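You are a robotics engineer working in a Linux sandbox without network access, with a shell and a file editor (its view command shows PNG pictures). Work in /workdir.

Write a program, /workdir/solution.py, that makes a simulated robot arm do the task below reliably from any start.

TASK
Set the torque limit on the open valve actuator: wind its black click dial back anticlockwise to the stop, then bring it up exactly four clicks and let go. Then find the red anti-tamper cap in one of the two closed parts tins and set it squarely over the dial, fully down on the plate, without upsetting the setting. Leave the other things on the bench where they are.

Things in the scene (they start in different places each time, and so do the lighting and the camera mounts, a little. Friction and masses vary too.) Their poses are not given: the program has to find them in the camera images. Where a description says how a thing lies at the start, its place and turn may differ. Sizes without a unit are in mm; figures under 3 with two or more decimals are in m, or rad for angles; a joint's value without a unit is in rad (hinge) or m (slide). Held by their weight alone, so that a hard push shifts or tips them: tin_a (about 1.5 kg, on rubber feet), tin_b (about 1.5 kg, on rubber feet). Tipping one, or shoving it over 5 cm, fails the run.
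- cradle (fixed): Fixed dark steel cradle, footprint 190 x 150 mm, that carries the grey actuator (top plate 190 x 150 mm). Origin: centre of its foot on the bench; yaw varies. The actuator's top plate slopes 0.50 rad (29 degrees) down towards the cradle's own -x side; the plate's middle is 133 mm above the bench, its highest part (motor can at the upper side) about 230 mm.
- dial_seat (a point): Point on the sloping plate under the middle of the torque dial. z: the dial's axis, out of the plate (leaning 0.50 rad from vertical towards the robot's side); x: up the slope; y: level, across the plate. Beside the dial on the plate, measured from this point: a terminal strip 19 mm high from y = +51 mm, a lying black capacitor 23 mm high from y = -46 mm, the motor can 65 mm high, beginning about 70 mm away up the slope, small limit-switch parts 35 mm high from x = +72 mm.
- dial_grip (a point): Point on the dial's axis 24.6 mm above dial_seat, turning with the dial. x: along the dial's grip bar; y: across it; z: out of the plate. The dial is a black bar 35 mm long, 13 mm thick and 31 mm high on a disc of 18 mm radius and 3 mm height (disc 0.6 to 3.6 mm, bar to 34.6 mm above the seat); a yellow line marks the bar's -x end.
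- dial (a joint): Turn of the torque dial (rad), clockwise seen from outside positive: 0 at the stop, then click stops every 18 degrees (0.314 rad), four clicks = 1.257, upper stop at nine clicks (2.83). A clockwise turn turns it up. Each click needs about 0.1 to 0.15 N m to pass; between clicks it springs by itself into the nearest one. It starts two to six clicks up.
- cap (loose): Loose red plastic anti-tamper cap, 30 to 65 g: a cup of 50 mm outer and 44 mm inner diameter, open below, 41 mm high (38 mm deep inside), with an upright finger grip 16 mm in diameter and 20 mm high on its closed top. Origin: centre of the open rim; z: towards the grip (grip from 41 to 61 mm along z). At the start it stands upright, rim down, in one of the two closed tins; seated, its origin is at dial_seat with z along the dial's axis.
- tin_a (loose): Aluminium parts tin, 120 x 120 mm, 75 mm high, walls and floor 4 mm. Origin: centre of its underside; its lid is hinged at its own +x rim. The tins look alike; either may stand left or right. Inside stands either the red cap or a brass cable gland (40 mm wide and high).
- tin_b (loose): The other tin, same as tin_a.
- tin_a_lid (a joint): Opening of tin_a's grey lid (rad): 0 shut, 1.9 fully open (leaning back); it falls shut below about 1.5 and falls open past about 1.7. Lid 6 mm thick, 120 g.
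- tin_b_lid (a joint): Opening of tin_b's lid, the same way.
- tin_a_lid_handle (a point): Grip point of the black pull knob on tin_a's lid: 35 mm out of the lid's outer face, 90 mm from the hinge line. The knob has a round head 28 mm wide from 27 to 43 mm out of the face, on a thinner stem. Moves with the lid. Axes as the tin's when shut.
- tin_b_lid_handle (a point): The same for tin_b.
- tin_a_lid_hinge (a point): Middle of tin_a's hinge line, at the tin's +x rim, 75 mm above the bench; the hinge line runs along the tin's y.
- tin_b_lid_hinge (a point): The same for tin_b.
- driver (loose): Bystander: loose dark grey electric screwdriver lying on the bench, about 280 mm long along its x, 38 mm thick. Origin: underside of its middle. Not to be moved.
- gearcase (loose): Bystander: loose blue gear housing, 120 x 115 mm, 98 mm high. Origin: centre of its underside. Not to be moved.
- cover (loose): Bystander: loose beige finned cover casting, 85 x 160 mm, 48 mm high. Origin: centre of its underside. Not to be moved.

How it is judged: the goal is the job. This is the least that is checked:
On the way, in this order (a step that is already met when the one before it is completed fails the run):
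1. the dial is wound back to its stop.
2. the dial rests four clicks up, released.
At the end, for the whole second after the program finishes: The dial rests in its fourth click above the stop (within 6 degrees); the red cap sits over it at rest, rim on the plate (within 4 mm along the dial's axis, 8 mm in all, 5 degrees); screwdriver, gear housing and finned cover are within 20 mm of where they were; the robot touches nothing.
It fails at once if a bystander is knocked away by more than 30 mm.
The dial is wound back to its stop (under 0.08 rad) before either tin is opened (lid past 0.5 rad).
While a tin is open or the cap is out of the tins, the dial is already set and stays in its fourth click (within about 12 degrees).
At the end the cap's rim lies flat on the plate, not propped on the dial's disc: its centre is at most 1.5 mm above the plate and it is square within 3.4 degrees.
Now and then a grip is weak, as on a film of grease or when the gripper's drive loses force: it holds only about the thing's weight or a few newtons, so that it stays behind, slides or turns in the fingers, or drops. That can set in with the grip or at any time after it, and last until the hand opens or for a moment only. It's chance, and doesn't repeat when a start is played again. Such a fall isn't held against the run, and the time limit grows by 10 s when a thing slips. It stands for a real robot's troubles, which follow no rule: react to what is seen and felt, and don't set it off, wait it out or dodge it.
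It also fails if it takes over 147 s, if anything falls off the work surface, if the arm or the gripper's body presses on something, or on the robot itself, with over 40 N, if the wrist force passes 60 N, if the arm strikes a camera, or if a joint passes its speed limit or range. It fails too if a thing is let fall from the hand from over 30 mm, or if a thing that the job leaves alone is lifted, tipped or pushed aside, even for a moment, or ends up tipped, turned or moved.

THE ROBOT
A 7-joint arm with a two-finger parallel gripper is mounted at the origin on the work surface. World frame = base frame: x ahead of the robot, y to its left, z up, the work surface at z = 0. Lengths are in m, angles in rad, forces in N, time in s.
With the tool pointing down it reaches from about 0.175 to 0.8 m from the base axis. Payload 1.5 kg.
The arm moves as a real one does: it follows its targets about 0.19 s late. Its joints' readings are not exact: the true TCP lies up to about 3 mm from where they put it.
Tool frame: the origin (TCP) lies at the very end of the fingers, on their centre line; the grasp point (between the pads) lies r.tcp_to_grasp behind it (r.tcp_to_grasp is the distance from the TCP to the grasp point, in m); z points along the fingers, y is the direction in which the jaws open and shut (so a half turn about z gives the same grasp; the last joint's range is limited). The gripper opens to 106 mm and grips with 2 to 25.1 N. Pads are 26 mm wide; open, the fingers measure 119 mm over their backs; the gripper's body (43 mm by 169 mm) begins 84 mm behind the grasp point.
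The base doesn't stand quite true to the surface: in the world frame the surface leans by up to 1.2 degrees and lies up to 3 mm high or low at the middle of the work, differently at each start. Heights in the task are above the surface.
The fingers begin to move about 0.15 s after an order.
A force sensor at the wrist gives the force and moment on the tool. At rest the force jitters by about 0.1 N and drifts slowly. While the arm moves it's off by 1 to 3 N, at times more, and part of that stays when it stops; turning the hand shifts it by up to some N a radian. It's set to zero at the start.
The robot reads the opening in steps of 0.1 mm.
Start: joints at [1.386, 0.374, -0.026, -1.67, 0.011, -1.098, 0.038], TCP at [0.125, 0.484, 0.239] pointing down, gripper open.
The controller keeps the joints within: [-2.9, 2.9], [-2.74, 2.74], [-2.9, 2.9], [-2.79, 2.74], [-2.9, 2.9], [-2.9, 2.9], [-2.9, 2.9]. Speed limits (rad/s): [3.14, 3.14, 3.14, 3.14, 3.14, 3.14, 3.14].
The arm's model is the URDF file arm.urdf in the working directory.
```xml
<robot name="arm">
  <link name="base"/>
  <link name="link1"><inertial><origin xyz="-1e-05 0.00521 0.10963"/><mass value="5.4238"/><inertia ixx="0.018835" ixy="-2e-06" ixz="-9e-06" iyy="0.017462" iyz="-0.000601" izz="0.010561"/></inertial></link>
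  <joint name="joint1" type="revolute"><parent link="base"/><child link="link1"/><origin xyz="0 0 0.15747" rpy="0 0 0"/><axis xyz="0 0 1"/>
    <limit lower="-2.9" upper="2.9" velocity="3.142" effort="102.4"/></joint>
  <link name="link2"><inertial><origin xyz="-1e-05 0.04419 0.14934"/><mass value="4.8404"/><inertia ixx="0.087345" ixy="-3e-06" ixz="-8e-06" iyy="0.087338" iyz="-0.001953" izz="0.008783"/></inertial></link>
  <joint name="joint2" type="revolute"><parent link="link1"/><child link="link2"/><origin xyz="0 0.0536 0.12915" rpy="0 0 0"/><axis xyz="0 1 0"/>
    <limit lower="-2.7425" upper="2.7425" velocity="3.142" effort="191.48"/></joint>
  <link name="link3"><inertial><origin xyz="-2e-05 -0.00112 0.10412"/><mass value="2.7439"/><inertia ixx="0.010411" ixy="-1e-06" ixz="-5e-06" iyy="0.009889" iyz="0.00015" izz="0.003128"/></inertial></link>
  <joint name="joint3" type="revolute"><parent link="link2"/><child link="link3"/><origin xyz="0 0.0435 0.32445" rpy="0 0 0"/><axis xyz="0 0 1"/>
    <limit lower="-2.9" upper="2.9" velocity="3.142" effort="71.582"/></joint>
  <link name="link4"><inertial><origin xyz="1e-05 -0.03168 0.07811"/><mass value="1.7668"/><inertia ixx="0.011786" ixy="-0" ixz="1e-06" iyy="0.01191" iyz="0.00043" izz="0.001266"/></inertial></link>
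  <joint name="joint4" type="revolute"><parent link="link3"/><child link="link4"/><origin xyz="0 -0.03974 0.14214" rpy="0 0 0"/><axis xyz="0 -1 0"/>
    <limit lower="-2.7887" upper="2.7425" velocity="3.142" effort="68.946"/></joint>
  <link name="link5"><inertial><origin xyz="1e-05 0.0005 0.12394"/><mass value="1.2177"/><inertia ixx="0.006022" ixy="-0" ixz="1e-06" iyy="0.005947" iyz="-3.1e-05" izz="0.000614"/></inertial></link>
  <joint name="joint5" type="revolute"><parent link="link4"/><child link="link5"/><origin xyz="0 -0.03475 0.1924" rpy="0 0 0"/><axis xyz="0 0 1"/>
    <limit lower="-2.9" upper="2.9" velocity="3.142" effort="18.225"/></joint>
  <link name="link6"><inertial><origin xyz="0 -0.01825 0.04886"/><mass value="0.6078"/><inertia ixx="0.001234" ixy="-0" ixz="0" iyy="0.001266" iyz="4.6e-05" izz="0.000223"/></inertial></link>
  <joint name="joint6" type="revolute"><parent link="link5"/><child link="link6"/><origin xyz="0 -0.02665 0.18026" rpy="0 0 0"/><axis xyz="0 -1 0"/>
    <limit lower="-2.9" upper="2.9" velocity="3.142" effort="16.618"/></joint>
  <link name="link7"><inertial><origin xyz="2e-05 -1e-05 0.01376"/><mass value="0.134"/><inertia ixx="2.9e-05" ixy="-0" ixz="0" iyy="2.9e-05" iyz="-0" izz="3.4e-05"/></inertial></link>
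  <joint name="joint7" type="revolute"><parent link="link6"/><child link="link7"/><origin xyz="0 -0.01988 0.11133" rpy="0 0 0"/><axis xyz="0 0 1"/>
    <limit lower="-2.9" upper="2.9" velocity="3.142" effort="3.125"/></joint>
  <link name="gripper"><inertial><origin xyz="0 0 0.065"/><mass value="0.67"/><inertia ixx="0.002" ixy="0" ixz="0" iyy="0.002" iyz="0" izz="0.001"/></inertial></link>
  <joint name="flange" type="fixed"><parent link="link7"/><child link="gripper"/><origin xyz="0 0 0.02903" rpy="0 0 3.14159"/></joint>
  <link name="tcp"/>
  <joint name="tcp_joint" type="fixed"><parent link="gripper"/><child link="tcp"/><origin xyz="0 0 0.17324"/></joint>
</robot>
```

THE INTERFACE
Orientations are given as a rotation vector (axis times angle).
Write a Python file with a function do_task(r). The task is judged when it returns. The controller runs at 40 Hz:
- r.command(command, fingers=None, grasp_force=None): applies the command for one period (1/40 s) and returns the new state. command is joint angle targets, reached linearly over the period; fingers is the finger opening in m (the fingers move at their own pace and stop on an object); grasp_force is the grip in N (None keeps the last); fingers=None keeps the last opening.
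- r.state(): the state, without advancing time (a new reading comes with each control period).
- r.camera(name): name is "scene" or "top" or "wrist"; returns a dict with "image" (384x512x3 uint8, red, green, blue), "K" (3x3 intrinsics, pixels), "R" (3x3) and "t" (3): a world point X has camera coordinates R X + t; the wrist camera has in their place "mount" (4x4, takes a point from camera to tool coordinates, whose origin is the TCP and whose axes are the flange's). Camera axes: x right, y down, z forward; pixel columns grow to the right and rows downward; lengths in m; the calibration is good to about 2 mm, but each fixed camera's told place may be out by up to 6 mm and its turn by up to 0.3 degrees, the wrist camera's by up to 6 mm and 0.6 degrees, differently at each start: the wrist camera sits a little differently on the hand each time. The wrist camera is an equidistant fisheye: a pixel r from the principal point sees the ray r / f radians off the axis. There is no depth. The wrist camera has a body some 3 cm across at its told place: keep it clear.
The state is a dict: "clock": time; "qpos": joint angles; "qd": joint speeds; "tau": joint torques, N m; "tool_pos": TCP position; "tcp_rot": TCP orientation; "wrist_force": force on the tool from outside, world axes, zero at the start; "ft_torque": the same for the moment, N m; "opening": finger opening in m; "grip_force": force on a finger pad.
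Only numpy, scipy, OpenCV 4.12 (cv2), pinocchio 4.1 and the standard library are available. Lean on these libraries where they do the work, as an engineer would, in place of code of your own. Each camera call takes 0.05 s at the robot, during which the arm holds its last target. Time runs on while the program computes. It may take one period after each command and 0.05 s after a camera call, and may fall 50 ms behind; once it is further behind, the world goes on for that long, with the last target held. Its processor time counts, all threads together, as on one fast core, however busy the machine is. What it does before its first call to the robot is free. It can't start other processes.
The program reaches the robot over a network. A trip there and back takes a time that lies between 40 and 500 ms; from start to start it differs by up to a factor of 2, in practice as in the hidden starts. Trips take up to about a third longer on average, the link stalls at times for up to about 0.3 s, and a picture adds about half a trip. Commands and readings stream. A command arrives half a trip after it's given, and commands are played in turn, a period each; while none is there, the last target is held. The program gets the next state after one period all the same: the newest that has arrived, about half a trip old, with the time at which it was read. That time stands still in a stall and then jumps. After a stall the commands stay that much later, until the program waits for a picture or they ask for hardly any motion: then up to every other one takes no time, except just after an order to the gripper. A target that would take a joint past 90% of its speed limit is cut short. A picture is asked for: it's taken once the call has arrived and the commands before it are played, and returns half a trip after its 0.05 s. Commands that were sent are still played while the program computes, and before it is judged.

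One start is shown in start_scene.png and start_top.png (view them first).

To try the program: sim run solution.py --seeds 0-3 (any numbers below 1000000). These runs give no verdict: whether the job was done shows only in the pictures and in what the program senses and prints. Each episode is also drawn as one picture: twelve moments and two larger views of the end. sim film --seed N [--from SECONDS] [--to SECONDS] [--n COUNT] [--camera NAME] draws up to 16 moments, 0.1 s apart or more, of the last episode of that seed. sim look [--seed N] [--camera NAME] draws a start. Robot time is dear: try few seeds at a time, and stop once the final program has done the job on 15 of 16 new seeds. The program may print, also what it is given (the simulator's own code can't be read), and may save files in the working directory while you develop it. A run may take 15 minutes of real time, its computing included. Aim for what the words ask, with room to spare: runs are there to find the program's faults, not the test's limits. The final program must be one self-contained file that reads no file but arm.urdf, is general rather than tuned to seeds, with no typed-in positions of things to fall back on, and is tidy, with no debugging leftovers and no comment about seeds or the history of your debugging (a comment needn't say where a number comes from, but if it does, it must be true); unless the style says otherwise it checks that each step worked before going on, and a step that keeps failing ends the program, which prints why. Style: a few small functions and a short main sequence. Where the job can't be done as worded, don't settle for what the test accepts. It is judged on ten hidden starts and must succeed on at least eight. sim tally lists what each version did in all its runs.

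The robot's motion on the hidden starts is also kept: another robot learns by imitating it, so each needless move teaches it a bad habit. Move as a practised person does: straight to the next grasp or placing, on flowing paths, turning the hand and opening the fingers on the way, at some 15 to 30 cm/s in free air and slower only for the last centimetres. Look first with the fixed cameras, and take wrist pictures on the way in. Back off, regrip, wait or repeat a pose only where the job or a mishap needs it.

View /workdir/start_scene.png

View /workdir/start_top.png

```bash
cd /workdir; ls -la; sim --help; sim run --help; sim look --help; sim film --help; nproc; python3 -V; cat arm.urdf | head -80
```

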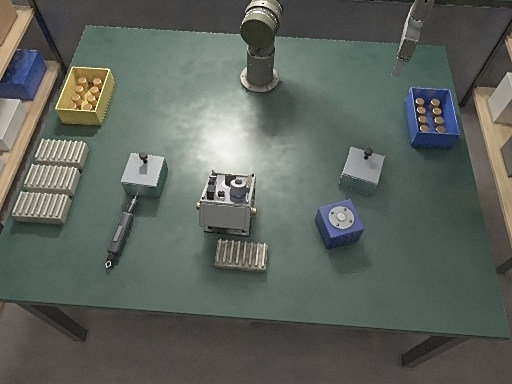

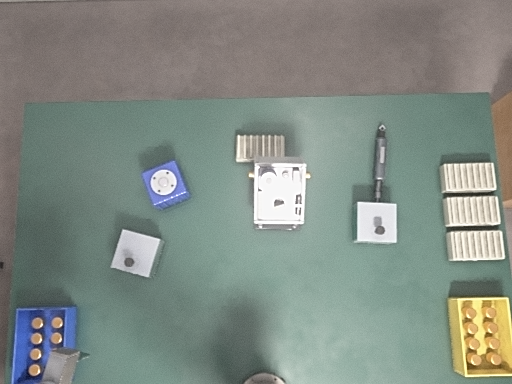

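```text
total 560
drwxr-xr-x  3 agent agent   4096 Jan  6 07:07 .
drwxr-xr-x 23 root  root    4096 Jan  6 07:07 ..
-rw-r--r--  1 agent agent   3473 Jan  1  1970 arm.urdf
drwxr-xr-x  2 agent agent   4096 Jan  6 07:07 pics
-rw-r--r--  1 agent agent 279679 Jan  1  1970 start_scene.png
-rw-r--r--  1 agent agent 273730 Jan  1  1970 start_top.png
usage: sim [-h] {run,look,film,tally} ...

positional arguments:
  {run,look,film,tally}

options:
  -h, --help            show this help message and exit
usage: sim run [-h] [--seeds SEEDS] [--film] program

positional arguments:
  program

options:
  -h, --help     show this help message and exit
  --seeds SEEDS
  --film
usage: sim look [-h] [--seed SEED] [--camera CAMERA]

options:
  -h, --help       show this help message and exit
  --seed SEED
  --camera CAMERA
usage: sim film [-h] [--seed SEED] [--from START] [--to STOP] [--n N]
                [--camera CAMERA]

options:
  -h, --help       show this help message and exit
  --seed SEED
  --from START
  --to STOP
  --n N
  --camera CAMERA
4
Python 3.13.15
<robot name="arm">
  <link name="base"/>
  <link name="link1"><inertial><origin xyz="-1e-05 0.00521 0.10963"/><mass value="5.4238"/><inertia ixx="0.018835" ixy="-2e-06" ixz="-9e-06" iyy="0.017462" iyz="-0.000601" izz="0.010561"/></inertial></link>
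  <joint name="joint1" type="revolute"><parent link="base"/><child link="link1"/><origin xyz="0 0 0.15747" rpy="0 0 0"/><axis xyz="0 0 1"/>
    <limit lower="-2.9" upper="2.9" velocity="3.142" effort="102.4"/></joint>
  <link name="link2"><inertial><origin xyz="-1e-05 0.04419 0.14934"/><mass value="4.8404"/><inertia ixx="0.087345" ixy="-3e-06" ixz="-8e-06" iyy="0.087338" iyz="-0.001953" izz="0.008783"/></inertial></link>
  <joint name="joint2" type="revolute"><parent link="link1"/><child link="link2"/><origin xyz="0 0.0536 0.12915" rpy="0 0 0"/><axis xyz="0 1 0"/>
    <limit lower="-2.7425" upper="2.7425" velocity="3.142" effort="191.48"/></joint>
  <link name="link3"><inertial><origin xyz="-2e-05 -0.00112 0.10412"/><mass value="2.7439"/><inertia ixx="0.010411" ixy="-1e-06" ixz="-5e-06" iyy="0.009889" iyz="0.00015" izz="0.003128"/></inertial></link>
  <joint name="joint3" type="revolute"><parent link="link2"/><child link="link3"/><origin xyz="0 0.0435 0.32445" rpy="0 0 0"/><axis xyz="0 0 1"/>
    <limit lower="-2.9" upper="2.9" velocity="3.142" effort="71.582"/></joint>
  <link name="link4"><inertial><origin xyz="1e-05 -0.03168 0.07811"/><mass value="1.7668"/><inertia ixx="0.011786" ixy="-0" ixz="1e-06" iyy="0.01191" iyz="0.00043" izz="0.001266"/></inertial></link>
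  <joint name="joint4" type="revolute"><parent link="link3"/><child link="link4"/><origin xyz="0 -0.03974 0.14214" rpy="0 0 0"/><axis xyz="0 -1 0"/>
    <limit lower="-2.7887" upper="2.7425" velocity="3.142" effort="68.946"/></joint>
  <link name="link5"><inertial><origin xyz="1e-05 0.0005 0.12394"/><mass value="1.2177"/><inertia ixx="0.006022" ixy="-0" ixz="1e-06" iyy="0.005947" iyz="-3.1e-05" izz="0.000614"/></inertial></link>
  <joint name="joint5" type="revolute"><parent link="link4"/><child link="link5"/><origin xyz="0 -0.03475 0.1924" rpy="0 0 0"/><axis xyz="0 0 1"/>
    <limit lower="-2.9" upper="2.9" velocity="3.142" effort="18.225"/></joint>
  <link name="link6"><inertial><origin xyz="0 -0.01825 0.04886"/><mass value="0.6078"/><inertia ixx="0.001234" ixy="-0" ixz="0" iyy="0.001266" iyz="4.6e-05" izz="0.000223"/></inertial></link>
  <joint name="joint6" type="revolute"><parent link="link5"/><child link="link6"/><origin xyz="0 -0.02665 0.18026" rpy="0 0 0"/><axis xyz="0 -1 0"/>
    <limit lower="-2.9" upper="2.9" velocity="3.142" effort="16.618"/></joint>
  <link name="link7"><inertial><origin xyz="2e-05 -1e-05 0.01376"/><mass value="0.134"/><inertia ixx="2.9e-05" ixy="-0" ixz="0" iyy="2.9e-05" iyz="-0" izz="3.4e-05"/></inertial></link>
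  <joint name="joint7" type="revolute"><parent link="link6"/><child link="link7"/><origin xyz="0 -0.01988 0.11133" rpy="0 0 0"/><axis xyz="0 0 1"/>
    <limit lower="-2.9" upper="2.9" velocity="3.142" effort="3.125"/></joint>
  <link name="gripper"><inertial><origin xyz="0 0 0.065"/><mass value="0.67"/><inertia ixx="0.002" ixy="0" ixz="0" iyy="0.002" iyz="0" izz="0.001"/></inertial></link>
  <joint name="flange" type="fixed"><parent link="link7"/><child link="gripper"/><origin xyz="0 0 0.02903" rpy="0 0 3.14159"/></joint>
  <link name="tcp"/>
  <joint name="tcp_joint" type="fixed"><parent link="gripper"/><child link="tcp"/><origin xyz="0 0 0.17324"/></joint>
</robot>
```

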